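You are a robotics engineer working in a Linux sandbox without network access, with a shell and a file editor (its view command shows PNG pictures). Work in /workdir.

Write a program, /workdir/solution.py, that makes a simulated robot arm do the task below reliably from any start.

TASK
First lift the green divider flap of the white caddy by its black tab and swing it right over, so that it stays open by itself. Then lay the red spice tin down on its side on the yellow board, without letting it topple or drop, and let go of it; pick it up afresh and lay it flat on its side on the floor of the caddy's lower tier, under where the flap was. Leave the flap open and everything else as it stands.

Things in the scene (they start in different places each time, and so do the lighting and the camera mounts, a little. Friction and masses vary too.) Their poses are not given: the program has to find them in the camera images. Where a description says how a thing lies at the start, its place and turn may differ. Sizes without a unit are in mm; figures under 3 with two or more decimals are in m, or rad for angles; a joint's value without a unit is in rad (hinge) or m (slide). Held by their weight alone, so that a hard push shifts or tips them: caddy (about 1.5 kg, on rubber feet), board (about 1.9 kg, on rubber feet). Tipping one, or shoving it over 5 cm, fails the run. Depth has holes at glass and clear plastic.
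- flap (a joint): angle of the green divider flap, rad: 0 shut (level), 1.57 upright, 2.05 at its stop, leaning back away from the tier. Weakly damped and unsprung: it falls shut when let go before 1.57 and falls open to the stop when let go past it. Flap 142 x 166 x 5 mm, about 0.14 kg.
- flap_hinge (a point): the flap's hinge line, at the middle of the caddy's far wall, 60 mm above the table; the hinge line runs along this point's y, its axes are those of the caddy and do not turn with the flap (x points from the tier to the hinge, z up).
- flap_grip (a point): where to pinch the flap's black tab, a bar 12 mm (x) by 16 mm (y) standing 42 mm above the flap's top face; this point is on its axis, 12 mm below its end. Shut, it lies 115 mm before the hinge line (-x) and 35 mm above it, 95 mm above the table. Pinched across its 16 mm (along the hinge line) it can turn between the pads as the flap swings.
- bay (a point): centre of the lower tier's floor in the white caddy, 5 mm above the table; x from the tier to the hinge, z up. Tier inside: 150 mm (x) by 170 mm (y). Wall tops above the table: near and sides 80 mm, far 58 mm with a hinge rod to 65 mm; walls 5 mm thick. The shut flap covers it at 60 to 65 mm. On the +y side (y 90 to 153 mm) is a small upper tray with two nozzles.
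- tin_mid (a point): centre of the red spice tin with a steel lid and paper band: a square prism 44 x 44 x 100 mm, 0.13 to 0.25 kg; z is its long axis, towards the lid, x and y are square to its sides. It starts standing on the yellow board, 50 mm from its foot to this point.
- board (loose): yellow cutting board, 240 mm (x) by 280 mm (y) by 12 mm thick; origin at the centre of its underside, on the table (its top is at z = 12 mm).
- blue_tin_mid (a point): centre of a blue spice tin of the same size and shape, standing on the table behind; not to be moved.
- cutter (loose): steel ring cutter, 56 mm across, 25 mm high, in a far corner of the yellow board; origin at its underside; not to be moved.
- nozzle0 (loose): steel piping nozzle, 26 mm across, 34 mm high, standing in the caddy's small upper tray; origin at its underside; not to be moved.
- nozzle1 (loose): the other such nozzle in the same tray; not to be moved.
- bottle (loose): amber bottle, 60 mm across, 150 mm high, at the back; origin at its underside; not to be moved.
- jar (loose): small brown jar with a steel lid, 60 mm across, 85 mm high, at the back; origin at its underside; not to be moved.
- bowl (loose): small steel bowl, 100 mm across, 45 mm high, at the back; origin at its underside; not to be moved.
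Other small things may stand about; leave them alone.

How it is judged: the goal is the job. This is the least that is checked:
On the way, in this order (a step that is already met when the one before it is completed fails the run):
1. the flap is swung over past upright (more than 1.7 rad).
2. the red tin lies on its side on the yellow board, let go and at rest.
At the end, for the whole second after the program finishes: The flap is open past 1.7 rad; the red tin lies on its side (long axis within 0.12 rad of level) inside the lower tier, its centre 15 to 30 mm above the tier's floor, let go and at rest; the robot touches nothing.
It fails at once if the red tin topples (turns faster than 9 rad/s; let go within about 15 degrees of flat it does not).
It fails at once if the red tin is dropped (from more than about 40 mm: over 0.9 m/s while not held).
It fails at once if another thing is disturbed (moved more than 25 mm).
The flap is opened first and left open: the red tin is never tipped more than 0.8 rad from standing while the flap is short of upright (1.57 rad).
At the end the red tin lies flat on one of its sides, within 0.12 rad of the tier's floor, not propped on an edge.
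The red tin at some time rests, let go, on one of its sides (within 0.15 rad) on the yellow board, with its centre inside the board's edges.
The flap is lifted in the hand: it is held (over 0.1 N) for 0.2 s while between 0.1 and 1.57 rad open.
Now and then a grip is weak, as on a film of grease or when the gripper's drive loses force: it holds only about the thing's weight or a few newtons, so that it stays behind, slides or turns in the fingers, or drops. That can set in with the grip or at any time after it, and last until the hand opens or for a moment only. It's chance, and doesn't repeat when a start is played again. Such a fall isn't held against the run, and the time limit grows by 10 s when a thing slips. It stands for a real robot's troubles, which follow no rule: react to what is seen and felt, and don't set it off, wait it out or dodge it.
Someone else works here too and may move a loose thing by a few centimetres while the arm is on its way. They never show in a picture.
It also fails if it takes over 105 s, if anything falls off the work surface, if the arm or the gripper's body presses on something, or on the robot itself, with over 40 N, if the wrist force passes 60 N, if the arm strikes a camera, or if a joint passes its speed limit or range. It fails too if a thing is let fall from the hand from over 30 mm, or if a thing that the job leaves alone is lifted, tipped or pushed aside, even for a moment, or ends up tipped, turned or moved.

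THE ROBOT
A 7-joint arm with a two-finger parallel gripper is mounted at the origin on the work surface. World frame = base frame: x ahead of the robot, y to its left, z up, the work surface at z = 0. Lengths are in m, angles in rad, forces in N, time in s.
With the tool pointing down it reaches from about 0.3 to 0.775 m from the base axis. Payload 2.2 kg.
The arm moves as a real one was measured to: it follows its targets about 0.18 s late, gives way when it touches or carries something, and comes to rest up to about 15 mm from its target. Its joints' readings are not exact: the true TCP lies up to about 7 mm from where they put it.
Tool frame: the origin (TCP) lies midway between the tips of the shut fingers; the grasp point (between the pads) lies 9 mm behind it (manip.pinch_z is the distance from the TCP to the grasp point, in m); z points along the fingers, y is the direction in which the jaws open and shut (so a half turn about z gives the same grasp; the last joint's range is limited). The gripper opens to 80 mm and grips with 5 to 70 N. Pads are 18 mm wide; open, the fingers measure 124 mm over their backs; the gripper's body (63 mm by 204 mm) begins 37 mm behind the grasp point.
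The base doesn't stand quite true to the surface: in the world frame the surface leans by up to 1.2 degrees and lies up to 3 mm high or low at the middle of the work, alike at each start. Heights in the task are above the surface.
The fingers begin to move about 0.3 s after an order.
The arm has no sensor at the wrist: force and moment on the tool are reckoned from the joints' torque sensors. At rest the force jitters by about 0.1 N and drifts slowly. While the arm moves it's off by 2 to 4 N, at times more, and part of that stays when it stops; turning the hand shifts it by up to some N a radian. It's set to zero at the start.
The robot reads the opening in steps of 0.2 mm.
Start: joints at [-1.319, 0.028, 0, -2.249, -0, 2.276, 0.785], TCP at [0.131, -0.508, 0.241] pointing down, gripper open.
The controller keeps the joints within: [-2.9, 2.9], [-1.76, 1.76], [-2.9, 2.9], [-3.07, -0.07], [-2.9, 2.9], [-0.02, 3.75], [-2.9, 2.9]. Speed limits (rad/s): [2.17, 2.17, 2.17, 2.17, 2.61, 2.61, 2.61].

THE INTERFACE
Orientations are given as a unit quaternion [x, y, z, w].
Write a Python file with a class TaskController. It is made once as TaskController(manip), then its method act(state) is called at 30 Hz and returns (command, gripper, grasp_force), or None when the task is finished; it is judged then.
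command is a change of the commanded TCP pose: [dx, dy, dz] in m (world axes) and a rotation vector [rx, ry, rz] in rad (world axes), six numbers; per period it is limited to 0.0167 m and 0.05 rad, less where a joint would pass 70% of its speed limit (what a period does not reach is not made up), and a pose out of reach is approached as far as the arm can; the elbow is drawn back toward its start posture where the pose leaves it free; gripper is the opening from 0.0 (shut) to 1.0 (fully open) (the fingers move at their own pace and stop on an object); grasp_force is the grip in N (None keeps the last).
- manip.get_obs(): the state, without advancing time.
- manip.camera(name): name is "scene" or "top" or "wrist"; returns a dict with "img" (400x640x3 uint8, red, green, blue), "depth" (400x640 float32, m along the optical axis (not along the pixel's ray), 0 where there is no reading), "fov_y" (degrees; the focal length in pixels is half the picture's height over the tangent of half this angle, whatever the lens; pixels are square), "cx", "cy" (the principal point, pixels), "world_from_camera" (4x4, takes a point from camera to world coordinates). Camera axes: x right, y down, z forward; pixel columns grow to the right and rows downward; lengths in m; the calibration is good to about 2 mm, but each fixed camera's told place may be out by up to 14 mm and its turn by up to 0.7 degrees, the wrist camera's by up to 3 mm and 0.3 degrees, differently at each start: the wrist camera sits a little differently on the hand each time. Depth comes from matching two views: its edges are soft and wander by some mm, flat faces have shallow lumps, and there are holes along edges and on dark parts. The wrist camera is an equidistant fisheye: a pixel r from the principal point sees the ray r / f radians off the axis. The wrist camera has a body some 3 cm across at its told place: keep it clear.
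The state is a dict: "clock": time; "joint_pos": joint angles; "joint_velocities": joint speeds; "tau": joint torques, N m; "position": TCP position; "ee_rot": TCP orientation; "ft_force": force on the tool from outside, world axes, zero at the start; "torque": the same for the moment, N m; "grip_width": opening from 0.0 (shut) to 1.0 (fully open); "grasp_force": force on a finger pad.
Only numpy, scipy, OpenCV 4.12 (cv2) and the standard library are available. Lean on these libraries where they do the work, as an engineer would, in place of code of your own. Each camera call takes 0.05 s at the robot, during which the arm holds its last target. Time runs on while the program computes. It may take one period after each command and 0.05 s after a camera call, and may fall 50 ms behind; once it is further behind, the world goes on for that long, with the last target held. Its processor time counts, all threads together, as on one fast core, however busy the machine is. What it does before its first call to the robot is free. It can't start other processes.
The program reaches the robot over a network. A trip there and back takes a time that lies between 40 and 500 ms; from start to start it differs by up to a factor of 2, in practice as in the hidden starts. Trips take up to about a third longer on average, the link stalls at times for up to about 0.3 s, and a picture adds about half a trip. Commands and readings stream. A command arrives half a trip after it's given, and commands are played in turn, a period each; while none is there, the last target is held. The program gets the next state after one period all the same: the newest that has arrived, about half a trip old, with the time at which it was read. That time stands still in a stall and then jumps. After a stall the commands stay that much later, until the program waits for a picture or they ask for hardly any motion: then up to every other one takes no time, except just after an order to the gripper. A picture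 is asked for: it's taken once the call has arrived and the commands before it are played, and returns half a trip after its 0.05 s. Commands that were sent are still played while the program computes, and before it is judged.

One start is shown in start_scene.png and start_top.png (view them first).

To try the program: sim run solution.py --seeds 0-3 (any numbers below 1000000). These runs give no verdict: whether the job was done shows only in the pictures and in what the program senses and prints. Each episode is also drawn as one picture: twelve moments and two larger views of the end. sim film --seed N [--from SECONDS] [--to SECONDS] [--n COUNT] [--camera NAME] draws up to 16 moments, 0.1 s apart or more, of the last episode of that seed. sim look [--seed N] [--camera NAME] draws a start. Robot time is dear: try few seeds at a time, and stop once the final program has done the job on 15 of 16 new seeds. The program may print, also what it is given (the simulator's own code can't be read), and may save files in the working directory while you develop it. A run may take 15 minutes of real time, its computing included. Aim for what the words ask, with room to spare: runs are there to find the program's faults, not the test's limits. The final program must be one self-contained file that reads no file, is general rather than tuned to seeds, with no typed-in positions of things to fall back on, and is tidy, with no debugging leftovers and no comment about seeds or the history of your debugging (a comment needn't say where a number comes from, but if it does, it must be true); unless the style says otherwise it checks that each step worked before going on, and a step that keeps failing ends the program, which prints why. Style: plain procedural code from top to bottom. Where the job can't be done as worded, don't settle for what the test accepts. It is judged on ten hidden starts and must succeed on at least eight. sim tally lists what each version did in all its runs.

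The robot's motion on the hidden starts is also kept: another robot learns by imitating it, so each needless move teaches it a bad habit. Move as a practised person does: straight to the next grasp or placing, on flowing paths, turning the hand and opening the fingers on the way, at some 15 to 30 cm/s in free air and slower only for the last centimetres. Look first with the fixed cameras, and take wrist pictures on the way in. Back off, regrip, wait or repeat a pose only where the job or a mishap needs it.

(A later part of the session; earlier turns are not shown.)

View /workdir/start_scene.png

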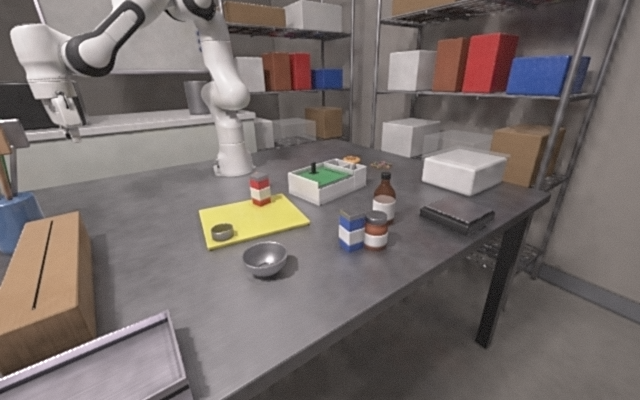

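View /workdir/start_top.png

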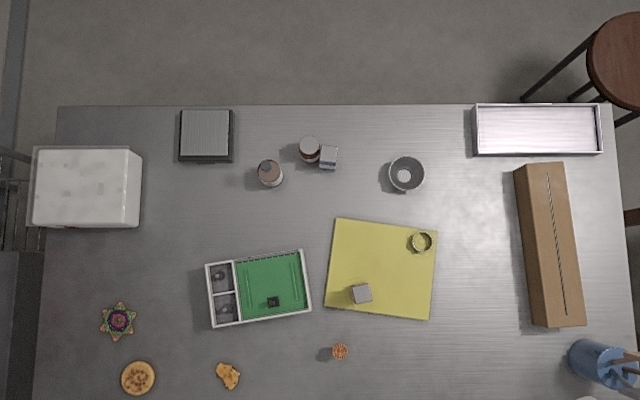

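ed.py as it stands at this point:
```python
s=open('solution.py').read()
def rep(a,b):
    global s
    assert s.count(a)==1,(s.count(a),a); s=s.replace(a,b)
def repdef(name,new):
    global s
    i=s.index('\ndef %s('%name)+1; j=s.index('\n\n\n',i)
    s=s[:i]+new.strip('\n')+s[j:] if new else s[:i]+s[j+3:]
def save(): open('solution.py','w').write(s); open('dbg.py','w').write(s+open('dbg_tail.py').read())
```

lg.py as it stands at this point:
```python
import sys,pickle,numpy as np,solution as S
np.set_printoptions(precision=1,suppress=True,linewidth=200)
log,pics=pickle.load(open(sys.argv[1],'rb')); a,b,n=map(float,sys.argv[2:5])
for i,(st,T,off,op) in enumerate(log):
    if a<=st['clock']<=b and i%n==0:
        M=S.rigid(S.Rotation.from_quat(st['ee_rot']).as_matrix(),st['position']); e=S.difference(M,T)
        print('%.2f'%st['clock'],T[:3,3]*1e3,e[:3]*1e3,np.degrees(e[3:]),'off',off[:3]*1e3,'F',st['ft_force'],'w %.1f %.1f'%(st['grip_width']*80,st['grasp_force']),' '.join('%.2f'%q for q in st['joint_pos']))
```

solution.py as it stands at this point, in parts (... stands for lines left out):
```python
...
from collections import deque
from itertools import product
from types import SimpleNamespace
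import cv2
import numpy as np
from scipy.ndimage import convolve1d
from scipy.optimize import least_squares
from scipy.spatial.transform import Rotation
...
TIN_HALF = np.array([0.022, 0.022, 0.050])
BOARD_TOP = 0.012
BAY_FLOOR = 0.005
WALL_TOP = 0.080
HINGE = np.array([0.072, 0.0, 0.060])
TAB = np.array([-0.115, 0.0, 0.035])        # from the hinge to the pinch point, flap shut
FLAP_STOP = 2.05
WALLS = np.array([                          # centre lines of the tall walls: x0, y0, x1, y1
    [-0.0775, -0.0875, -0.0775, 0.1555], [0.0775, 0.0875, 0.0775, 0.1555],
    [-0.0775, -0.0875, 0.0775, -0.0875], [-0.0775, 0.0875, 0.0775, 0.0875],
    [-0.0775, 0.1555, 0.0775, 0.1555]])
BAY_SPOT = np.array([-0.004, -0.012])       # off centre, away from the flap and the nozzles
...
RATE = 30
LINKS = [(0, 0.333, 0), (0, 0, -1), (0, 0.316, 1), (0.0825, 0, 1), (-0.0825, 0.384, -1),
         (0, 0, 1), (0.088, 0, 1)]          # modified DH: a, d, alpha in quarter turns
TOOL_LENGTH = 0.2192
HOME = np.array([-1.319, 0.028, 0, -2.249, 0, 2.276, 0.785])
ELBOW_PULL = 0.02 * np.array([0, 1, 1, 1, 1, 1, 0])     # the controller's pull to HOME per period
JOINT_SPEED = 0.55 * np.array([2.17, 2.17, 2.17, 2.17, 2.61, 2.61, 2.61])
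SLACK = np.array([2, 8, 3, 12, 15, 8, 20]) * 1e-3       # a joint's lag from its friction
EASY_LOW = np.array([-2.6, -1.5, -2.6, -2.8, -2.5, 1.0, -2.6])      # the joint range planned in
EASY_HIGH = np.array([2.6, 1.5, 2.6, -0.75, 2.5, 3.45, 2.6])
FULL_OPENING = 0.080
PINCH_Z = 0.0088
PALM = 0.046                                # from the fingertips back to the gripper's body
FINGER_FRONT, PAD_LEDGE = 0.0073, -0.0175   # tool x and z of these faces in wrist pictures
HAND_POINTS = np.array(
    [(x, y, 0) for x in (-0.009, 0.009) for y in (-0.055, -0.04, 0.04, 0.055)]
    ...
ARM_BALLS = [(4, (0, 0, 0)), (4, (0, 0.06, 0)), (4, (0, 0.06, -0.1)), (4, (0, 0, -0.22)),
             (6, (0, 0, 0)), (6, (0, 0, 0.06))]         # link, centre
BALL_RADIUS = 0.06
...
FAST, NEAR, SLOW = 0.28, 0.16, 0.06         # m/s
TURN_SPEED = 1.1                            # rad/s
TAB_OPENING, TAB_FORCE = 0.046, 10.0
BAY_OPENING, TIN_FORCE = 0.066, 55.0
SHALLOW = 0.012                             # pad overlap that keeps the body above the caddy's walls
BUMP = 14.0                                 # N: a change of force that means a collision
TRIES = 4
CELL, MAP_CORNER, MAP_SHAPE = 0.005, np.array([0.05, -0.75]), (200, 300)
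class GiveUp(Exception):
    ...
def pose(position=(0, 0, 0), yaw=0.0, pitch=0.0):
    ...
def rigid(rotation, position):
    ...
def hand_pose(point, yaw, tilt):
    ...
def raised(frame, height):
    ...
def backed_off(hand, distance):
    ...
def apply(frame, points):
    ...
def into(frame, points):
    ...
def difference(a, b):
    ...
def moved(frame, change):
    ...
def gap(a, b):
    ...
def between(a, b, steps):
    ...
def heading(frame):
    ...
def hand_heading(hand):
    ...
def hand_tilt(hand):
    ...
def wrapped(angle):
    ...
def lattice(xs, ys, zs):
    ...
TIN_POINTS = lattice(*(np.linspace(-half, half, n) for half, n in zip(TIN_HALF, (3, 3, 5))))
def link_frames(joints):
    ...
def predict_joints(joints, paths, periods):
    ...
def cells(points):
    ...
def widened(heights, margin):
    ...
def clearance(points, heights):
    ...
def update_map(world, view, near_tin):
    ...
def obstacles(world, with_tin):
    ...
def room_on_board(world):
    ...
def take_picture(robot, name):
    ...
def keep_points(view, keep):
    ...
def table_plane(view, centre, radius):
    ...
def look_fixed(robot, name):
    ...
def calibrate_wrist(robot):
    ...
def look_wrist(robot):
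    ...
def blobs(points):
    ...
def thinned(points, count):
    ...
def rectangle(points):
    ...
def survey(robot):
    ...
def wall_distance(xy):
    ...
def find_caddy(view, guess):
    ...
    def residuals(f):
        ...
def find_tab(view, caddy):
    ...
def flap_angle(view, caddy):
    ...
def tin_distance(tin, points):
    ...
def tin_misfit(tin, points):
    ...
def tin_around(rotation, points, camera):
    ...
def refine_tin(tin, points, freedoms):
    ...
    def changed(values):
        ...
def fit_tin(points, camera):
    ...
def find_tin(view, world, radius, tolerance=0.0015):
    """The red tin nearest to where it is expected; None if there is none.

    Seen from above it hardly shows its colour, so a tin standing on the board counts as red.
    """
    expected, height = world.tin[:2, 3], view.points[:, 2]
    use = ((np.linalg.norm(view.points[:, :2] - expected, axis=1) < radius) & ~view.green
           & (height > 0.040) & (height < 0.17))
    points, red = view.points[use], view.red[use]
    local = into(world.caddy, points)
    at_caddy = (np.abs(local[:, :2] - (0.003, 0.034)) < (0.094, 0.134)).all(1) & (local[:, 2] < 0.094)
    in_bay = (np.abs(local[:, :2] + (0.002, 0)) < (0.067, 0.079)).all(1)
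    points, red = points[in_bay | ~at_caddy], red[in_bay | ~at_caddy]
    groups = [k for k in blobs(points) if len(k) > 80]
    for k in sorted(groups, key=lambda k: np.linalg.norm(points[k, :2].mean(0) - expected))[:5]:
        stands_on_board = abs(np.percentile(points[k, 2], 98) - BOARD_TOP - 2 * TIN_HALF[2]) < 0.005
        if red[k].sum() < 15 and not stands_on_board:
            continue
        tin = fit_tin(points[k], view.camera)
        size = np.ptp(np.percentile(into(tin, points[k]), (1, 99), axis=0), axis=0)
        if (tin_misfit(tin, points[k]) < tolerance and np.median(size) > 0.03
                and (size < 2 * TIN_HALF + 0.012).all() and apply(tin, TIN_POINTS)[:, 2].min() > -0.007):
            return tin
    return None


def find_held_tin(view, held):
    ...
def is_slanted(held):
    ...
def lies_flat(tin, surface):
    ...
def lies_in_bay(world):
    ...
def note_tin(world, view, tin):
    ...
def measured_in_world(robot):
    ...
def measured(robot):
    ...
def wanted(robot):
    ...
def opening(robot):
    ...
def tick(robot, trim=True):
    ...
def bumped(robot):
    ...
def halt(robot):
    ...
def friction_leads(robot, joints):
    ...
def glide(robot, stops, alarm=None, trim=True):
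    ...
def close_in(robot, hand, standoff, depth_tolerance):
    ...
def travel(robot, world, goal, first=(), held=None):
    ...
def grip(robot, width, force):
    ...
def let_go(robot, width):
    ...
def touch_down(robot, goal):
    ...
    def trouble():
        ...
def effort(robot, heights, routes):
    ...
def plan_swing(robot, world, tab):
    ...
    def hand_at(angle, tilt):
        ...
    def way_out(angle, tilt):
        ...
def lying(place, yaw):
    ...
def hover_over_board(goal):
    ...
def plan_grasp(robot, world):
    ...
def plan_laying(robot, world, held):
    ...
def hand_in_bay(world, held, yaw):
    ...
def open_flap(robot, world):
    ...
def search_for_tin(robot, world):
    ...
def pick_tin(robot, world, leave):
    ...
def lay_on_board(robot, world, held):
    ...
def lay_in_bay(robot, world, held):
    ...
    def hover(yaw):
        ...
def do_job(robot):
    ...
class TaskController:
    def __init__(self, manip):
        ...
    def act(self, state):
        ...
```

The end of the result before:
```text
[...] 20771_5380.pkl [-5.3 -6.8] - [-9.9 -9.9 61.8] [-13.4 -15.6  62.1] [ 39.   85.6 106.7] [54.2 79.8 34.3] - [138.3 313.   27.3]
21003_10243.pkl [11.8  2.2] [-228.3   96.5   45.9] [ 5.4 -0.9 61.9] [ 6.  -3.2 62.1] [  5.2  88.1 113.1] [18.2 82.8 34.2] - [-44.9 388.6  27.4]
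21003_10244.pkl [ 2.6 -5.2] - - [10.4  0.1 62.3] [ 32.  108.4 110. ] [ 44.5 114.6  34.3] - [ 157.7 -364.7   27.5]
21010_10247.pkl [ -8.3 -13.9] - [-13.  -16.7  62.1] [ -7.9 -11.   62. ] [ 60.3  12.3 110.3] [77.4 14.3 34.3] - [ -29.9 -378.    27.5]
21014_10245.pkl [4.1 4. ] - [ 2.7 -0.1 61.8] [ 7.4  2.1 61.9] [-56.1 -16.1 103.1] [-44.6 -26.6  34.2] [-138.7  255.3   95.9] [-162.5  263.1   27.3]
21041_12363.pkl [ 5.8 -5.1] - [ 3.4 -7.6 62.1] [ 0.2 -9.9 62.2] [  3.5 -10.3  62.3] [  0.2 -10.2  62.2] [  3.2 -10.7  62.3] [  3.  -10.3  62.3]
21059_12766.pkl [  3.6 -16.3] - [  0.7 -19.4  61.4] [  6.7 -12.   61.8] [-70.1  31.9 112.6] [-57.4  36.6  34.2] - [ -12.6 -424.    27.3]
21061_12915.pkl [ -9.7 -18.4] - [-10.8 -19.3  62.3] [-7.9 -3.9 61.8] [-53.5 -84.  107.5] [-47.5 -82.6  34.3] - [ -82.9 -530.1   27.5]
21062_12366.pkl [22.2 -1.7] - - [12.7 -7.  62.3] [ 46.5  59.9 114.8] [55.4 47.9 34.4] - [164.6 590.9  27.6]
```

```bash
cd /workdir; python3 - <<'E'
from ed import *
rep("[:, 2].min() > -0.007):","[:, 2].min() > -2 * tolerance):")
save()
E
cat > fault_tail.py <<'E'

_G=grip; _L.n=0; _L.t0=None; _L.on=True
def grip(*a):
    r=yield from _G(*a); _L.n+=1
    if _L.n==FAULT[0]: _L.t0=_now()
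    return r
_T2=TaskController
class TaskController(_T2):
    def act(s,st):
        o=super().act(st)
        if o is not None and _L.t0 is not None and _L.on and st['clock']>_L.t0+FAULT[1]:
            if o[1]>0: _L.on=False
            elif FAULT[2]=='weak': return o[0],o[1],5.0
            elif st['clock']<_L.t0+FAULT[1]+.35: return o[0],(.4 if FAULT[0]==1 else .7),o[2]
        return o
if len(FAULT)>3:
    _S=survey
    def survey(r):
        w=_S(r); w.tin=pose((.03,-.025,0))@w.tin@pose(yaw=.3); w.caddy=pose((-.03,.025,0))@w.caddy@pose(yaw=.1); return w
E
cat > fault.sh <<'E'
# name seed fault
(cat dbg.py; echo "FAULT=$3"; cat fault_tail.py) > f_$1.py; sim run f_$1.py --seeds $2 > f_$1.txt
echo "=== $1 $3"; grep -v -E 'look_wrist|survey|let_go|plan_swing|find_tab|find_caddy' f_$1.txt | sed -e 's/ off \[[^]]*\]//' -e 's/ err \[[^]]*\] \[[^]]*\]//' -e 's/ q \[.*//' | cut -c1-130
E
bash fault.sh a 10 "(1,0.8,'drop',1)"; bash fault.sh b 6 "(2,0.0,'weak')"; bash fault.sh c 8 "(2,1.3,'drop')";  bash fault.sh d 7 "(3,1.0,'drop')"
```

```text
=== a (1,0.8,'drop',1)
seed 10: ran (48.37 s, 0.45 s of it while the program computed)
  peaks (forces smoothed over 0.04 s; joint_speed as a share of its limit): {'wrist_N': 17.94, 'joint_speed': 0.59}
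  printed:
    3.73 travel True dt 3.24 F [ 0.3 -3.8  0.4] w 46.1 0.0
    4.10   flap_angle 3ms 0.06367466707755312
    5.24 close_in True dt 1.14 F [-0.3 -2.5 -0.2] w 46.1 0.0
    6.04 grip True dt 0.80 F [-2.2 -1.5  3.1] w 15.8 10.0
    8.77 the flap slipped or jammed
    9.86   flap_angle 4ms 0.07535450823673741
    9.86 the flap is not seen to be open
    10.91 travel True dt 1.05 F [-1.  -1.7  0.3] w 46.1 0.0
    11.15   flap_angle 0ms 0.08948031707485563
    13.62 close_in True dt 2.47 F [ 0.2 -1.8 -0. ] w 46.1 0.0
    14.53 grip True dt 0.91 F [ 0.9 -2.9 -1.7] w 15.8 10.0
    18.48   flap_angle 0ms 2.115593336309077
    18.48   plan_grasp 62ms p[ 653.1 -100.4   83. ] z[ 0.498  0.352 -0.793] y[ 0.58 -0.82  0.  ]
    20.68 travel True dt 2.20 F [ 1.8 -1.1  1.4] w 80.0 0.0
    20.94   find_tin 12ms p[622.8 -82.7  62.3] z[0. 0. 1.] y[-0.33  0.94  0.  ]
    20.94   plan_grasp 56ms p[622.4 -81.5  84. ] z[-0.234  0.667 -0.707] y[0.94 0.33 0.  ]
    22.55 travel True dt 1.61 F [ 4.4 -1.3 -0.1] w 80.0 0.0
    22.82   find_tin 11ms p[621.9 -86.1  62.2] z[0. 0. 1.] y[-0.33  0.94  0.  ]
    22.82   plan_grasp 55ms p[621.4 -85.   84. ] z[-0.236  0.667 -0.707] y[0.94 0.33 0.  ]
    24.86 close_in True dt 2.04 F [3.4 1.4 0.4] w 80.0 0.0
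    26.10 grip False dt 1.24 F [ 3.5  0.8 -1.5] w 6.5 2.1
    26.10 no firm hold on the tin
    27.53 travel True dt 0.80 F [ 2.5  1.9 -1.8] w 79.5 0.0
    27.91   find_tin 11ms p[609.9 -55.1  62.2] z[0. 0. 1.] y[-0.9   0.44  0.  ]
    27.91   plan_grasp 52ms p[610.8 -53.3  84.9] z[ 0.35   0.711 -0.609] y[ 0.9  -0.44  0.  ]
    29.12 travel True dt 1.22 F [ 4.2 -1.6 -0.8] w 80.0 0.0
    29.38   find_tin 7ms p[608.6 -52.7  62.2] z[0. 0. 1.] y[-0.9   0.44  0.  ]
    29.38   plan_grasp 56ms p[609.5 -50.9  84.9] z[ 0.348  0.712 -0.609] y[ 0.9  -0.44  0.  ]
    32.07 close_in True dt 2.68 F [ 5.3 -0.6 -1.1] w 80.0 0.0
    32.97 grip True dt 0.90 F [ 1.5 -1.5  0. ] w 43.4 54.7
    32.97   plan_laying 51ms p[562.5 -72.5  34. ] z[ 0.979 -0.205  0.   ] y[-0.21 -0.98  0.  ]
    35.33 travel True dt 2.36 F [-1.8 -1.6 -0.3] w 43.4 54.7
    35.59   find_held_tin 7ms p[-15.3  -0.   12.5] z[ 0.795  0.    -0.607] y[-0.  1. -0.]
    36.63 touch_down True dt 1.04 F [-3.2 -1.3  8.3] w 43.4 54.8
    37.19   plan_grasp 6ms p[562.5 -72.5  44. ] z[-0.  0. -1.] y[-0.21 -0.98  0.  ]
    38.56 travel True dt 1.37 F [ 0.6 -2.5  1.1] w 80.0 0.0
    38.83   find_tin 7ms p[582.3 -71.4  34.3] z[-0.981  0.193  0.   ] y[-0.19 -0.98  0.  ]
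    38.83   plan_grasp 7ms p[582.3 -71.4  44.3] z[ 0.  0. -1.] y[-0.19 -0.98 -0.  ]
    41.19 close_in True dt 2.37 F [-1.  -3.5 -0. ] w 80.0 0.0
    42.07 grip True dt 0.88 F [ 0.2 -3.7 -2.1] w 43.4 55.0
    43.70 travel True dt 1.63 F [ 1.1 -3.  -0.1] w 43.4 55.0
    43.97   find_held_tin 7ms p[0.3 0.  9.9] z[-1.    -0.    -0.005] y[-0. -1. -0.]
    45.20 touch_down True dt 1.23 F [-0.4 -1.4  0.3] w 43.4 55.0
    46.92   find_tin 16ms p[549.2 180.6  27.4] z[-0.986  0.167  0.   ] y[-0.17 -0.99  0.  ]
    46.92 done: the flap is open and the tin lies in the lower tier
    46.92 /workdir/data/r21206_20355.pkl mount [ 0.0712  0.0111 -0.0915]
seed 10 drawn, picture: /workdir/pics/film_22_10.png
1 run
=== b (2,0.0,'weak')
seed 6: ran (28.84 s, 0.29 s of it while the program computed)
  peaks (forces smoothed over 0.04 s; joint_speed as a share of its limit): {'wrist_N': 6.59, 'joint_speed': 0.54}
  printed:
    3.79 travel True dt 3.29 F [-6.5 -2.3  0.8] w 46.1 0.0
    4.27   flap_angle 0ms 0.06603320951399227
    5.27 close_in True dt 1.00 F [-7.1 -1.   0.5] w 46.1 0.0
    6.06 grip True dt 0.79 F [-9.9 -2.1  5.1] w 15.8 10.0
    9.78   flap_angle 0ms 2.105500377127105
    9.78   plan_grasp 59ms p[ 504.5 -140.6   83.8] z[-0.493 -0.507 -0.707] y[ 0.72 -0.7   0.  ]
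    11.52 travel True dt 1.74 F [-5.8 -4.7  3.3] w 80.0 0.0
    11.76   find_tin 16ms p[ 510.4 -142.    62.2] z[0. 0. 1.] y[-0.74  0.67  0.  ]
    11.76   plan_grasp 63ms p[ 509.6 -142.9   83.9] z[-0.477 -0.522 -0.707] y[ 0.74 -0.67  0.  ]
    12.96 close_in True dt 1.20 F [-6.4 -5.7  3. ] w 80.0 0.0
    13.93 grip True dt 0.97 F [-6.7 -7.7  1.2] w 43.4 55.1
    13.93   plan_laying 50ms p[532.5 -57.5  34. ] z[-0.066 -0.998  0.   ] y[-1.    0.07  0.  ]
    15.93 travel True dt 2.00 F [-8.4 -7.7 -3.3] w 43.6 5.0
    16.29   find_held_tin 12ms p[13.6  0.  10.2] z[-0.701  0.    -0.713] y[-0. -1.  0.]
    17.49 touch_down True dt 1.20 F [-5.1 -5.2 -2.9] w 43.6 5.0
    18.15   plan_grasp 7ms p[532.5 -57.5  44. ] z[ 0. -0. -1.] y[ 1.   -0.07  0.  ]
    19.51 travel True dt 1.36 F [-5.7 -7.4 -1.6] w 80.0 0.0
    19.88   find_tin 12ms p[537.1 -56.5  34.3] z[0.073 0.997 0.   ] y[-1.    0.07  0.  ]
    19.88   plan_grasp 8ms p[537.1 -56.5  44.3] z[ 0. -0. -1.] y[ 1.   -0.07  0.  ]
    21.05 close_in True dt 1.17 F [ -6.4 -10.1  -0.8] w 80.0 0.0
    22.05 grip True dt 1.00 F [-6.  -8.3  0.3] w 43.4 55.0
    24.04 travel True dt 1.99 F [ -0.1 -10.1  -1.2] w 43.2 54.8
    24.44   find_held_tin 7ms p[ 1.1  0.  11.4] z[ 1.  0. -0.] y[-0.  1.  0.]
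    25.68 touch_down True dt 1.23 F [ 0.8 -7.1 -1.7] w 43.2 54.8
    27.43   find_tin 20ms p[463.5 247.8  27.4] z[ 0.999 -0.04   0.   ] y[0.04 1.   0.  ]
    27.43 done: the flap is open and the tin lies in the lower tier
    27.43 /workdir/data/r21253_21556.pkl mount [ 0.0693  0.0083 -0.0897]
seed 6 drawn, picture: /workdir/pics/film_23_6.png
1 run
=== c (2,1.3,'drop')
seed 8: ran (27.14 s, 0.11 s of it while the program computed)
  peaks (forces smoothed over 0.04 s; joint_speed as a share of its limit): {'wrist_N': 5.92, 'joint_speed': 0.57}
  printed:
    3.62 travel True dt 3.12 F [ 7.1  3.4 -1. ] w 46.1 0.0
    4.08   flap_angle 0ms 0.0652749364373289
    5.08 close_in True dt 1.01 F [9.9 2.3 0.9] w 46.1 0.0
    5.89 grip True dt 0.81 F [ 7.2  0.8 -0.2] w 16.0 10.0
    9.69   flap_angle 0ms 2.102739925732974
    9.69   plan_grasp 54ms p[642.5 -66.9  83. ] z[ 0.014 -0.609 -0.793] y[1.   0.02 0.  ]
    11.42 travel True dt 1.72 F [ 9.2 11.8 -3.2] w 80.0 0.0
    11.86   find_tin 11ms p[650.1 -64.2  62. ] z[0. 0. 1.] y[-0.04  1.    0.  ]
    11.86   plan_grasp 36ms p[650.1 -64.5  83. ] z[ 0.025 -0.609 -0.793] y[1.   0.04 0.  ]
    12.91 close_in True dt 1.05 F [ 8.  13.5 -3.4] w 80.0 0.0
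    13.78 grip True dt 0.88 F [ 9.1 13.5 -4.9] w 43.4 54.9
    13.78   plan_laying 27ms p[562.5 -42.5  34. ] z[-0.571 -0.821  0.   ] y[-0.82  0.57  0.  ]
    15.89 travel True dt 2.11 F [9.5 6.1 1.6] w 56.0 0.0
    16.16   find_held_tin 7ms p[-14.3   0.   25.6] z[-0.641 -0.    -0.767] y[ 0. -1. -0.]
    16.21 touch_down False dt 0.05 F [6.8 2.4 1.4] w 33.0 0.0
    16.21 the tin has shifted in the fingers
    16.21 travel False dt 0.00 F [6.8 2.4 1.4] w 33.0 0.0
    16.21 the tin slipped out on the way to the board
    17.77 travel True dt 1.57 F [8.5 6.7 0.1] w 80.0 0.0
    18.12   find_tin 8ms p[564.4 -59.4  34.3] z[0.798 0.603 0.   ] y[-0.6  0.8  0. ]
    18.12   plan_grasp 3ms p[564.4 -59.4  44.3] z[ 0. -0. -1.] y[ 0.6 -0.8  0. ]
    18.77 travel True dt 0.64 F [ 9.9  5.7 -0.1] w 80.0 0.0
    19.01   find_tin 7ms p[565.8 -56.6  34.2] z[0.789 0.614 0.   ] y[-0.61  0.79  0.  ]
    19.01   plan_grasp 7ms p[565.8 -56.6  44.2] z[ 0. -0. -1.] y[ 0.61 -0.79  0.  ]
    20.06 close_in True dt 1.05 F [ 7.   5.8 -1.4] w 80.0 0.0
    20.93 grip True dt 0.87 F [8.8 5.1 0.6] w 43.4 54.4
    22.49 travel True dt 1.57 F [ 9.7  0.7 -1.6] w 43.4 54.4
    22.76   find_held_tin 3ms p[-1.8 -0.  12.7] z[1. 0. 0.] y[-0.  1. -0.]
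    23.99 touch_down True dt 1.23 F [ 8.1  0.6 -1.5] w 43.4 54.4
    25.73   find_tin 11ms p[477.4 195.   27.3] z[0.977 0.211 0.   ] y[-0.21  0.98  0.  ]
    25.73 done: the flap is open and the tin lies in the lower tier
    25.73 /workdir/data/r21297_22544.pkl mount [ 0.07    0.0104 -0.0908]
seed 8 drawn, picture: /workdir/pics/film_24_8.png
1 run
=== d (3,1.0,'drop')
seed 7: ran (25.36 s, 0.33 s of it while the program computed)
  peaks (forces smoothed over 0.04 s; joint_speed as a share of its limit): {'wrist_N': 5.48, 'joint_speed': 0.54}
  printed:
    2.84 travel True dt 2.37 F [-1.   1.9  0.3] w 46.1 0.0
    3.07   flap_angle 0ms 0.0677850409190806
    4.03 close_in True dt 0.97 F [-2.3  2.9 -1.4] w 46.1 0.0
    4.83 grip True dt 0.79 F [-4.3  1.9  4.7] w 15.8 10.0
    8.36   flap_angle 0ms 2.0669440744158427
    8.36   plan_grasp 68ms p[431.2 202.7  83.8] z[-0.315 -0.633 -0.707] y[ 0.9  -0.45  0.  ]
    10.60 travel True dt 2.24 F [-4.9  0.9 -0.1] w 80.0 0.0
    10.83   find_tin 7ms p[440.2 204.9  62.3] z[0. 0. 1.] y[-0.87  0.5   0.  ]
    10.83   plan_grasp 35ms p[439.6 203.8  84.1] z[-0.353 -0.613 -0.707] y[ 0.87 -0.5   0.  ]
    12.28 close_in True dt 1.45 F [-1.7  0.9 -0.2] w 80.0 0.0
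    13.35 grip True dt 1.07 F [-3.4  1.8  0.7] w 43.4 54.9
    13.35   plan_laying 30ms p[427.5 302.5  34. ] z[ 0.587 -0.809  0.   ] y[-0.81 -0.59  0.  ]
    15.54 travel True dt 2.19 F [-4.6 -4.7 -0.3] w 43.4 54.9
    15.98   find_held_tin 8ms p[16.8 -0.  15.4] z[-0.707 -0.    -0.707] y[-0. -1.  0.]
    17.09 touch_down True dt 1.11 F [-3.1 -5.9 -0.6] w 43.4 54.9
    17.62   plan_grasp 6ms p[427.5 302.5  44. ] z[ 0. -0. -1.] y[0.81 0.59 0.  ]
    18.98 travel True dt 1.36 F [-4.  -4.5 -1.7] w 80.0 0.0
    19.22   find_tin 15ms p[432.  305.4  34.4] z[-0.62   0.784  0.   ] y[-0.78 -0.62  0.  ]
    19.22   plan_grasp 12ms p[432.  305.4  44.4] z[ 0.  0. -1.] y[0.78 0.62 0.  ]
    20.18 close_in True dt 0.97 F [-3.3 -3.9  1.1] w 80.0 0.0
    21.02 grip True dt 0.83 F [-3.8 -2.   1.2] w 43.4 55.1
    23.07 travel False dt 2.06 F [-5.3  1.   0.5] w 33.0 0.0
    23.07 the tin slipped out on the way to the bay
    23.67 travel True dt 0.59 F [-3.1  0.4  0.4] w 12.9 0.0
    23.91   find_tin 19ms p[539.1  76.6  22. ] z[-0.185  0.983  0.   ] y[-0.98 -0.19  0.  ]
    23.91 stopped: there is no room to grasp the tin
    23.91 /workdir/data/r21338_24069.pkl mount [ 0.0693  0.0103 -0.0904]
seed 7 drawn, picture: /workdir/pics/film_25_7.png
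1 run
```

```bash
cd /workdir; sim film --seed 10 --from 22.5 --to 27 --n 16 --camera wrist; sim film --seed 10 --from 33 --to 38 --n 12 --camera scene;  python3 lg.py data/r21206_20355.pkl 22.5 26.3 4; python3 lg.py data/r21206_20355.pkl 35.3 37.6 3; python3 lg.py data/r21206_20355.pkl 6.5 9 4;  python3 lg.py data/r21206_20355.pkl 38.8 41.3 6
```

View /workdir/pics/film_25_7.png

```text
picture: /workdir/pics/part_0_10.png
picture: /workdir/pics/part_1_10.png
22.52 [ 644.3 -136.   146.6] [ 5.5  5.7 -0.2] [ -5.7  -0.9 -10.5] off [-2.3 -4.  -2.5] F [ 3.9 -1.3  0.3] w 80.0 0.0 -0.72 0.84 0.49 -1.40 0.23 1.82 -1.33
22.97 [ 643.7 -134.6  144.7] [19.4  2.8 -8.1] [-3.7 -1.3  0.4] off [-2.1 -3.2 -2.1] F [0.9 1.1 0.5] w 80.0 0.0 -0.63 1.00 0.45 -1.11 0.17 1.61 -1.45
23.11 [ 640.2 -126.9  133.7] [24.1 -6.3  3.1] [-3.4 -1.5  0.4] off [-2.1  0.2  0.1] F [2.3 1.5 0.4] w 80.0 0.0 -0.62 1.01 0.45 -1.10 0.17 1.60 -1.45
23.23 [ 635.1 -114.4  117.6] [ 29.4 -19.6  19.1] [-3.3 -1.6  0.5] off [-4.3  2.7  2.6] F [ 2.5  1.1 -0.6] w 80.0 0.0 -0.62 1.01 0.45 -1.10 0.17 1.60 -1.45
23.36 [ 629.9 -101.1  102.4] [ 34.5 -30.6  32. ] [-3.4 -1.5  0.7] off [-7.3  2.8  3.7] F [ 2.3 -1.9  1.4] w 80.0 0.0 -0.61 1.01 0.44 -1.10 0.17 1.60 -1.45
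23.50 [625.9 -90.8  90.9] [ 38.4 -30.1  32. ] [-3.4 -1.5  0.8] off [-8.4  2.6  3.8] F [ 3.2 -0.4  1.3] w 80.0 0.0 -0.61 1.01 0.44 -1.13 0.17 1.64 -1.45
23.63 [623.8 -85.3  84.7] [ 37.2 -20.   20. ] [-2.9 -1.3  0.8] off [-7.2  2.5  3.4] F [ 2.9  0.1 -0.1] w 80.0 0.0 -0.60 1.01 0.44 -1.19 0.18 1.69 -1.46
23.77 [622.9 -83.   82.2] [32.2 -8.6  5.7] [-2.6 -1.   0.8] off [-11.1   2.    4.4] F [3.2 1.1 0.3] w 80.0 0.2 -0.59 1.00 0.43 -1.24 0.20 1.74 -1.47
23.90 [622.8 -82.8  82. ] [27.8 -0.8 -4.2] [-2.6 -0.9  0.8] off [-14.9   1.7   5.4] F [ 3.3 -0.4  0.7] w 80.0 0.2 -0.58 0.99 0.43 -1.28 0.21 1.77 -1.47
24.03 [622.8 -82.8  82. ] [24.1  2.9 -8. ] [-2.6 -0.8  0.8] off [-18.4   1.4   6.5] F [ 1.8 -0.7  1.2] w 80.0 0.1 -0.58 0.98 0.42 -1.31 0.22 1.79 -1.48
24.16 [622.8 -82.8  82. ] [20.3  3.5 -8.1] [-2.5 -0.7  0.7] off [-21.4   0.9   7.6] F [ 3.4 -0.  -1.8] w 80.0 0.0 -0.58 0.97 0.41 -1.34 0.23 1.79 -1.49
24.30 [622.8 -82.8  82. ] [16.2  2.9 -6.4] [-2.4 -0.5  0.6] off [-23.9   0.4   8.6] F [ 4.8 -0.7 -0.3] w 80.0 0.0 -0.58 0.95 0.40 -1.36 0.24 1.80 -1.49
24.43 [622.8 -82.8  82. ] [13.   2.4 -4.8] [-2.3 -0.4  0.6] off [-25.9   0.1   9.4] F [3.9 1.9 0.3] w 80.0 0.0 -0.58 0.94 0.39 -1.37 0.25 1.80 -1.50
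24.57 [622.8 -82.8  82. ] [ 9.7  2.  -3.4] [-2.1 -0.3  0.5] off [-27.4  -0.2   9.9] F [ 3.7  0.9 -0.1] w 80.0 0.0 -0.58 0.93 0.39 -1.39 0.26 1.80 -1.51
24.71 [622.8 -82.8  82. ] [ 7.   1.6 -2.5] [-1.9 -0.2  0.4] off [-28.5  -0.5  10.3] F [4.  0.9 1. ] w 80.0 0.0 -0.58 0.92 0.38 -1.40 0.27 1.80 -1.51
24.83 [622.8 -82.8  82. ] [ 5.1  1.3 -2. ] [-1.7 -0.1  0.4] off [-29.4  -0.7  10.6] F [3.4 1.4 0.9] w 80.0 0.0 -0.58 0.91 0.38 -1.41 0.28 1.80 -1.52
24.98 [622.8 -82.8  82. ] [ 3.5  1.  -1.6] [-1.5 -0.1  0.3] off [-29.9  -0.8  10.9] F [3.9 0.7 0.3] w 80.0 0.0 -0.58 0.91 0.37 -1.42 0.29 1.80 -1.52
25.10 [622.8 -82.8  82. ] [ 2.5  0.7 -1.4] [-1.3 -0.1  0.2] off [-30.3  -0.9  11.1] F [3.5 1.2 0. ] w 80.0 0.0 -0.58 0.90 0.37 -1.42 0.29 1.80 -1.53
25.23 [622.8 -82.8  82. ] [ 1.7  0.4 -1.2] [-1.1 -0.1  0.1] off [-30.9  -1.1  11.4] F [ 3.8  0.6 -1.1] w 80.0 0.0 -0.58 0.90 0.37 -1.43 0.30 1.80 -1.53
25.38 [622.8 -82.8  82. ] [ 1.2  0.  -1.2] [-0.9 -0.2  0. ] off [-31.3  -1.1  11.8] F [ 3.7  0.2 -0.9] w 77.4 0.0 -0.58 0.90 0.36 -1.43 0.30 1.80 -1.53
25.49 [622.8 -82.8  82. ] [ 0.9 -0.2 -1.1] [-0.7 -0.2 -0.1] off [-31.6  -1.1  12.2] F [ 3.6  1.1 -1.1] w 66.9 0.0 -0.58 0.90 0.36 -1.43 0.31 1.80 -1.54
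25.64 [622.8 -82.8  82. ] [ 0.7 -0.4 -1.1] [-0.4 -0.3 -0.2] off [-31.7  -1.1  12.3] F [ 3.9  0.2 -1.2] w 52.1 0.3 -0.58 0.90 0.36 -1.43 0.32 1.80 -1.54
25.76 [622.8 -82.8  82. ] [ 0.6 -0.7 -1.2] [-0.3 -0.4 -0.3] off [-31.7  -1.1  12.3] F [ 3.2  0.1 -2. ] w 40.5 0.2 -0.58 0.90 0.36 -1.43 0.32 1.80 -1.54
25.90 [622.8 -82.8  82. ] [ 0.7 -1.1 -1.2] [-0.2 -0.4 -0.4] off [-31.7  -1.1  12.3] F [ 3.1  0.9 -1.7] w 26.4 1.4 -0.58 0.90 0.36 -1.43 0.32 1.80 -1.55
26.03 [622.8 -82.8  82. ] [ 0.6 -1.5 -1.3] [-0.1 -0.5 -0.4] off [-31.7  -1.1  12.3] F [ 3.2  1.  -0.9] w 13.1 2.0 -0.58 0.90 0.35 -1.43 0.32 1.80 -1.55
26.18 [622.8 -82.8  82. ] [ 0.6 -1.9 -1.4] [-0.  -0.5 -0.5] off [-31.7  -1.1  12.3] F [ 3.9  0.7 -1.3] w 1.5 1.7 -0.58 0.90 0.35 -1.43 0.33 1.80 -1.55
26.27 [622.8 -82.8  82. ] [ 0.6 -2.  -1.4] [-0.  -0.5 -0.5] off [-31.7  -1.1  12.3] F [ 4.1  0.6 -1.3] w 0.5 2.9 -0.58 0.90 0.35 -1.43 0.33 1.80 -1.55
35.66 [585.7 -74.7 105.7] [ 15.9   1.4 -11.1] [2.  2.8 0.1] off [-3.4 -3.6 -0.1] F [-0.2 -3.4 -0.6] w 43.4 54.7 -0.09 1.00 -0.08 -1.09 0.10 1.37 0.81
35.76 [584.5 -74.6  99.1] [18.8  1.2 -5.2] [ 1.8  3.2 -0.1] off [-5.2 -3.1 -3.6] F [-0.9 -1.7 -0.3] w 43.4 54.7 -0.09 1.01 -0.08 -1.07 0.10 1.36 0.82
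35.87 [583.  -74.6  85.7] [21.7  1.1  9.2] [ 1.7  3.5 -0.2] off [-8.6 -2.8 -5.9] F [-1.  -2.1  0.8] w 43.4 54.7 -0.09 1.01 -0.08 -1.06 0.10 1.35 0.83
35.96 [582.4 -74.9  70. ] [22.7  1.  25. ] [ 1.5  3.6 -0.3] off [-8.5 -3.  -4.1] F [-2.  -2.1  1.3] w 43.4 54.7 -0.09 1.01 -0.08 -1.06 0.10 1.35 0.83
36.07 [582.3 -75.2  57. ] [22.3  0.8 34.5] [ 1.4  3.7 -0.3] off [-7.3 -3.3 -1.2] F [-1.  -2.1  1.8] w 43.4 54.7 -0.09 1.02 -0.08 -1.06 0.10 1.35 0.83
36.17 [582.2 -75.4  49.1] [22.2  0.  31.8] [ 1.1  3.4 -0.2] off [-7.8 -3.4  0.1] F [-1.7 -1.3  1. ] w 43.4 54.7 -0.09 1.03 -0.08 -1.07 0.09 1.38 0.83
36.26 [582.2 -75.5  43.9] [21.7 -0.6 23.1] [ 0.9  3.  -0.2] off [-9.7 -3.3  0.2] F [-2.3 -3.3  1.5] w 43.4 54.7 -0.09 1.04 -0.08 -1.08 0.09 1.41 0.83
36.36 [582.2 -75.6  39.5] [21.  -0.9 12.6] [ 0.6  2.6 -0.1] off [-12.   -3.2   0.2] F [-2.  -2.2  1. ] w 43.4 54.7 -0.09 1.06 -0.08 -1.10 0.09 1.45 0.83
36.47 [582.2 -75.7  37.3] [20.2 -0.9  2.9] [0.4 2.2 0.1] off [-14.1  -3.1   0.3] F [ 0.2 -2.8  4.6] w 43.4 54.6 -0.09 1.07 -0.08 -1.11 0.08 1.48 0.83
36.56 [582.2 -75.7  36.9] [20.7 -0.9  2.6] [0.2 2.  0.1] off [-16.2  -3.    0.3] F [-3.2 -1.8  3.8] w 43.4 54.8 -0.09 1.06 -0.08 -1.11 0.08 1.48 0.83
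36.66 [582.2 -75.6  38.9] [20.8 -1.   0.1] [-0.   1.8  0.1] off [-17.   -2.9   0.3] F [-3.  -1.5  8.9] w 43.4 54.8 -0.09 1.06 -0.07 -1.12 0.08 1.49 0.83
36.76 [582.2 -75.6  38.9] [20.6 -0.9 -0.1] [-0.2  1.5  0.1] off [-17.   -2.9   0.3] F [-0.7 -1.8  9.8] w 43.4 54.8 -0.09 1.05 -0.07 -1.13 0.07 1.50 0.83
36.86 [582.2 -75.6  38.9] [20.4 -0.8 -0.2] [-0.3  1.1  0.2] off [-17.   -2.9   0.3] F [ 0.5 -2.8  9.1] w 43.4 54.8 -0.09 1.04 -0.07 -1.15 0.07 1.52 0.84
36.96 [582.2 -75.6  38.9] [20.1 -0.9 -0.3] [-0.3  0.8  0.2] off [-17.   -2.9   0.3] F [ 0.4 -2.5  8.8] w 43.4 54.8 -0.09 1.04 -0.07 -1.16 0.07 1.53 0.84
37.06 [582.2 -75.6  38.9] [19.5 -1.  -0.3] [-0.3  0.7  0.2] off [-17.   -2.9   0.3] F [ 0.7 -2.1  9.2] w 43.4 54.8 -0.09 1.03 -0.06 -1.17 0.07 1.53 0.84
37.16 [582.2 -75.6  38.9] [17.9 -0.9 -1.9] [-0.2  0.8  0.2] off [-17.   -2.9   0.3] F [-1.8 -2.   3. ] w 48.3 0.0 -0.09 1.03 -0.06 -1.18 0.06 1.54 0.84
37.27 [582.8 -75.8  39.7] [14.  -0.6 -6.8] [-0.1  1.1  0.2] off [-18.8  -2.8   0.9] F [-1.2 -1.   1.2] w 58.2 0.0 -0.10 1.03 -0.06 -1.19 0.06 1.54 0.84
37.37 [586.8 -76.5  45.1] [  8.6   0.1 -14. ] [-0.1  1.2  0.2] off [-21.4  -2.6   2.3] F [ 0.1 -0.9  2.5] w 68.1 0.0 -0.10 1.03 -0.05 -1.19 0.06 1.55 0.84
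37.47 [593.9 -77.6  57.3] [  1.7   1.3 -26.4] [0.  1.4 0.2] off [-24.4  -2.2   3.9] F [-0.  -1.2  2.5] w 77.4 0.0 -0.10 1.03 -0.05 -1.19 0.06 1.55 0.84
37.56 [597.8 -78.   74.7] [ -2.2   1.6 -43.7] [0.2 2.4 0.1] off [-26.6  -1.1   5.6] F [-0.5 -1.3  1.5] w 79.5 0.0 -0.10 1.03 -0.05 -1.19 0.06 1.55 0.84
6.60 [521.  195.6 142.3] [-25.1   5.7 -48.3] [-0.9 -1.6 -0.8] off [3.8 3.7 4.8] F [-1.6 -3.4 -0.4] w 15.8 10.0 0.13 0.35 0.24 -2.27 -0.18 2.60 1.52
6.73 [533.7 192.9 153.8] [-34.7   7.6 -52. ] [-0.8 -2.2 -0.8] off [2.  3.6 0.2] F [-3.5 -3.4 -2.4] w 15.8 10.0 0.13 0.34 0.24 -2.26 -0.15 2.58 1.50
6.86 [547.8 190.  163.3] [-41.6   8.8 -46.7] [-1.  -3.2 -0.8] off [ 1.3  3.4 -1.4] F [-2.  -3.7 -3.8] w 15.8 10.0 0.13 0.32 0.23 -2.24 -0.13 2.54 1.47
6.94 [563.1 186.8 170.6] [-50.1  10.3 -43.1] [-1.3 -4.7 -0.8] off [ 1.2  3.2 -1.3] F [-1.1 -3.5 -3.3] w 15.8 10.0 0.13 0.31 0.23 -2.22 -0.11 2.50 1.45
7.13 [579.2 183.4 175.6] [-50.8   9.8 -29.6] [-1.5 -5.5 -0.7] off [ 1.2  2.9 -1.2] F [ 3.  -2.6 -5. ] w 15.8 10.0 0.13 0.31 0.22 -2.15 -0.08 2.42 1.41
7.27 [595.9 179.9 178.1] [-57.1  10.7 -23.1] [-1.8 -6.4 -0.7] off [ 1.3  2.1 -1.1] F [-0.8 -2.9 -3. ] w 15.8 10.0 0.13 0.32 0.21 -2.10 -0.06 2.36 1.38
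7.40 [612.8 176.4 178. ] [-62.3  11.3 -15.4] [-2.2 -7.2 -0.6] off [ 1.4  1.1 -1. ] F [-0.2 -1.8 -3.1] w 15.8 10.0 0.13 0.34 0.19 -2.03 -0.05 2.29 1.35
7.54 [629.5 172.9 175.4] [-63.3  11.   -2.6] [-2.6 -8.3 -0.6] off [ 1.3  0.6 -1. ] F [-2.5 -3.8 -1.2] w 25.0 0.0 0.13 0.37 0.18 -1.95 -0.03 2.21 1.33
7.67 [645.3 169.6 170.5] [-64.5  10.5  10.5] [-2.9 -9.6 -0.7] off [ 1.1  0.5 -0.9] F [-0.2 -2.6  0.1] w 31.5 0.0 0.13 0.41 0.17 -1.86 -0.02 2.14 1.31
7.81 [658.9 166.8 164.1] [-61.5   8.2  20.2] [ -3.1 -10.1  -0.7] off [ 0.8  0.5 -0.9] F [-1.  -1.5 -1. ] w 28.6 0.0 0.13 0.47 0.16 -1.75 -0.00 2.05 1.28
7.93 [668.7 164.8 158.1] [-56.5   5.9  24.5] [-3.2 -9.9 -0.7] off [ 0.4  0.9 -0.8] F [-1.2 -1.   1.8] w 17.2 0.0 0.12 0.53 0.15 -1.64 0.01 1.97 1.26
8.07 [627.5 166.9 177.9] [0. 0. 0.] [0. 0. 0.] off [ 0.2  1.2 -0.8] F [-1.9 -2.6  2. ] w 4.1 0.0 0.12 0.62 0.15 -1.51 0.02 1.87 1.24
8.20 [627.5 166.9 177.9] [14.1 -2.9 -6.5] [0.6 3.  0. ] off [ 0.2  1.2 -0.8] F [-0.  -3.   0.4] w 0.5 0.0 0.11 0.71 0.14 -1.37 0.03 1.77 1.23
8.33 [627.5 166.9 177.9] [ 25.8  -4.6 -13.9] [1.2 5.7 0.1] off [ 0.2  1.2 -0.8] F [-1.2 -2.7  1.1] w 0.5 0.0 0.11 0.81 0.14 -1.23 0.04 1.68 1.22
8.47 [627.5 166.9 177.9] [ 33.7  -4.9 -21.8] [1.6 6.7 0. ] off [ 0.2  1.2 -0.8] F [-0.4 -0.9  0.8] w 0.5 0.0 0.11 0.87 0.14 -1.14 0.04 1.64 1.21
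8.59 [627.5 166.9 177.9] [ 34.7  -3.9 -22.7] [1.7 6.5 0. ] off [ 0.2  1.2 -0.8] F [-1.2 -2.7  3. ] w 0.5 0.0 0.11 0.87 0.14 -1.14 0.04 1.64 1.21
8.73 [627.5 166.9 177.9] [ 35.3  -2.1 -19. ] [1.7 6.2 0.2] off [ 0.2  1.2 -0.8] F [-1.4 -2.2  1. ] w 9.0 0.0 0.11 0.86 0.14 -1.14 0.04 1.64 1.21
8.87 [627.5 166.9 180.3] [ 35.6  -1.2 -19.7] [1.7 6.  0.2] off [-3.6  1.7  3.4] F [-2.8 -3.2  0. ] w 21.8 0.0 0.11 0.86 0.14 -1.14 0.04 1.64 1.21
9.00 [627.5 166.9 194.2] [ 35.6  -1.  -33.4] [1.7 6.  0.2] off [-6.3  3.  11.9] F [-2.4 -3.7  0.4] w 35.2 0.0 0.11 0.86 0.14 -1.14 0.04 1.64 1.21
39.02 [571.2 -70.1  99.7] [10.3 -0.1  0.2] [1.  3.  0.1] off [-5.9 -0.1  2.8] F [ 1.2 -2.1  0.1] w 80.0 0.0 -0.09 0.46 -0.03 -2.04 0.00 2.44 0.87
39.23 [582.3 -70.5  73.8] [-1.   0.4 26. ] [ 0.6  3.  -0.2] off [-4.2  0.9  1.8] F [-0.7 -2.1  0.8] w 80.0 0.0 -0.09 0.46 -0.03 -2.04 0.00 2.44 0.87
39.43 [582.6 -70.7  54.7] [ 4.4  3.7 38.9] [0.6 2.4 0.1] off [-5.9  0.5  0.8] F [-1.9 -1.1  1.4] w 80.0 0.0 -0.09 0.48 -0.02 -2.03 0.00 2.46 0.86
39.63 [582.6 -70.8  48.6] [10.2  5.4 18.9] [0.6 2.1 0.3] off [-8.  -0.6  0.5] F [-1.1 -2.4  0.9] w 80.0 0.0 -0.09 0.54 -0.02 -2.00 0.00 2.50 0.87
39.83 [582.6 -70.8  48.5] [ 9.8  4.5 -4.2] [0.5 2.  0.2] off [-10.1  -1.6   0.7] F [-0.2 -2.  -0.5] w 80.0 0.0 -0.09 0.59 -0.02 -2.00 0.00 2.55 0.86
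40.02 [582.6 -70.8  48.5] [10.4  3.3 -9. ] [0.5 1.6 0.1] off [-12.2  -2.4   2.4] F [-1.  -2.6 -0.5] w 80.0 0.0 -0.09 0.60 -0.02 -2.00 0.00 2.56 0.86
40.23 [582.6 -70.8  48.5] [12.   2.2 -8.4] [0.4 1.2 0.1] off [-15.1  -3.1   4.6] F [ 0.5 -2.9 -0.8] w 80.0 0.0 -0.10 0.60 -0.02 -2.00 0.00 2.57 0.87
40.42 [582.6 -70.8  48.5] [13.3  1.3 -7.8] [ 0.4  0.8 -0. ] off [-19.   -3.6   7. ] F [ 0.5 -2.5 -1.2] w 80.0 0.0 -0.10 0.60 -0.02 -2.00 0.00 2.58 0.86
40.62 [582.6 -70.8  48.5] [14.4  0.5 -7.5] [ 0.4  0.5 -0.1] off [-23.9  -3.8   9.6] F [ 0.3 -2.   0.6] w 80.0 0.0 -0.10 0.60 -0.02 -2.00 0.00 2.59 0.87
40.83 [582.6 -70.8  48.5] [12.7  0.1 -7.2] [ 0.3  0.2 -0.1] off [-28.   -3.9  11.8] F [-1.  -1.5  0.7] w 80.0 0.0 -0.10 0.60 -0.02 -2.01 0.00 2.59 0.86
41.02 [582.6 -70.8  48.5] [ 8.3  0.2 -4.9] [ 0.3  0.  -0.2] off [-30.2  -3.9  13.1] F [ 0.  -3.1  0.3] w 80.0 0.0 -0.10 0.58 -0.02 -2.03 0.00 2.60 0.87
41.23 [582.6 -70.8  48.5] [ 4.2  0.6 -2. ] [ 0.3 -0.1 -0.2] off [-31.4  -4.   13.7] F [-0.5 -3.8  0.3] w 80.0 0.0 -0.10 0.56 -0.02 -2.05 0.00 2.61 0.86
```

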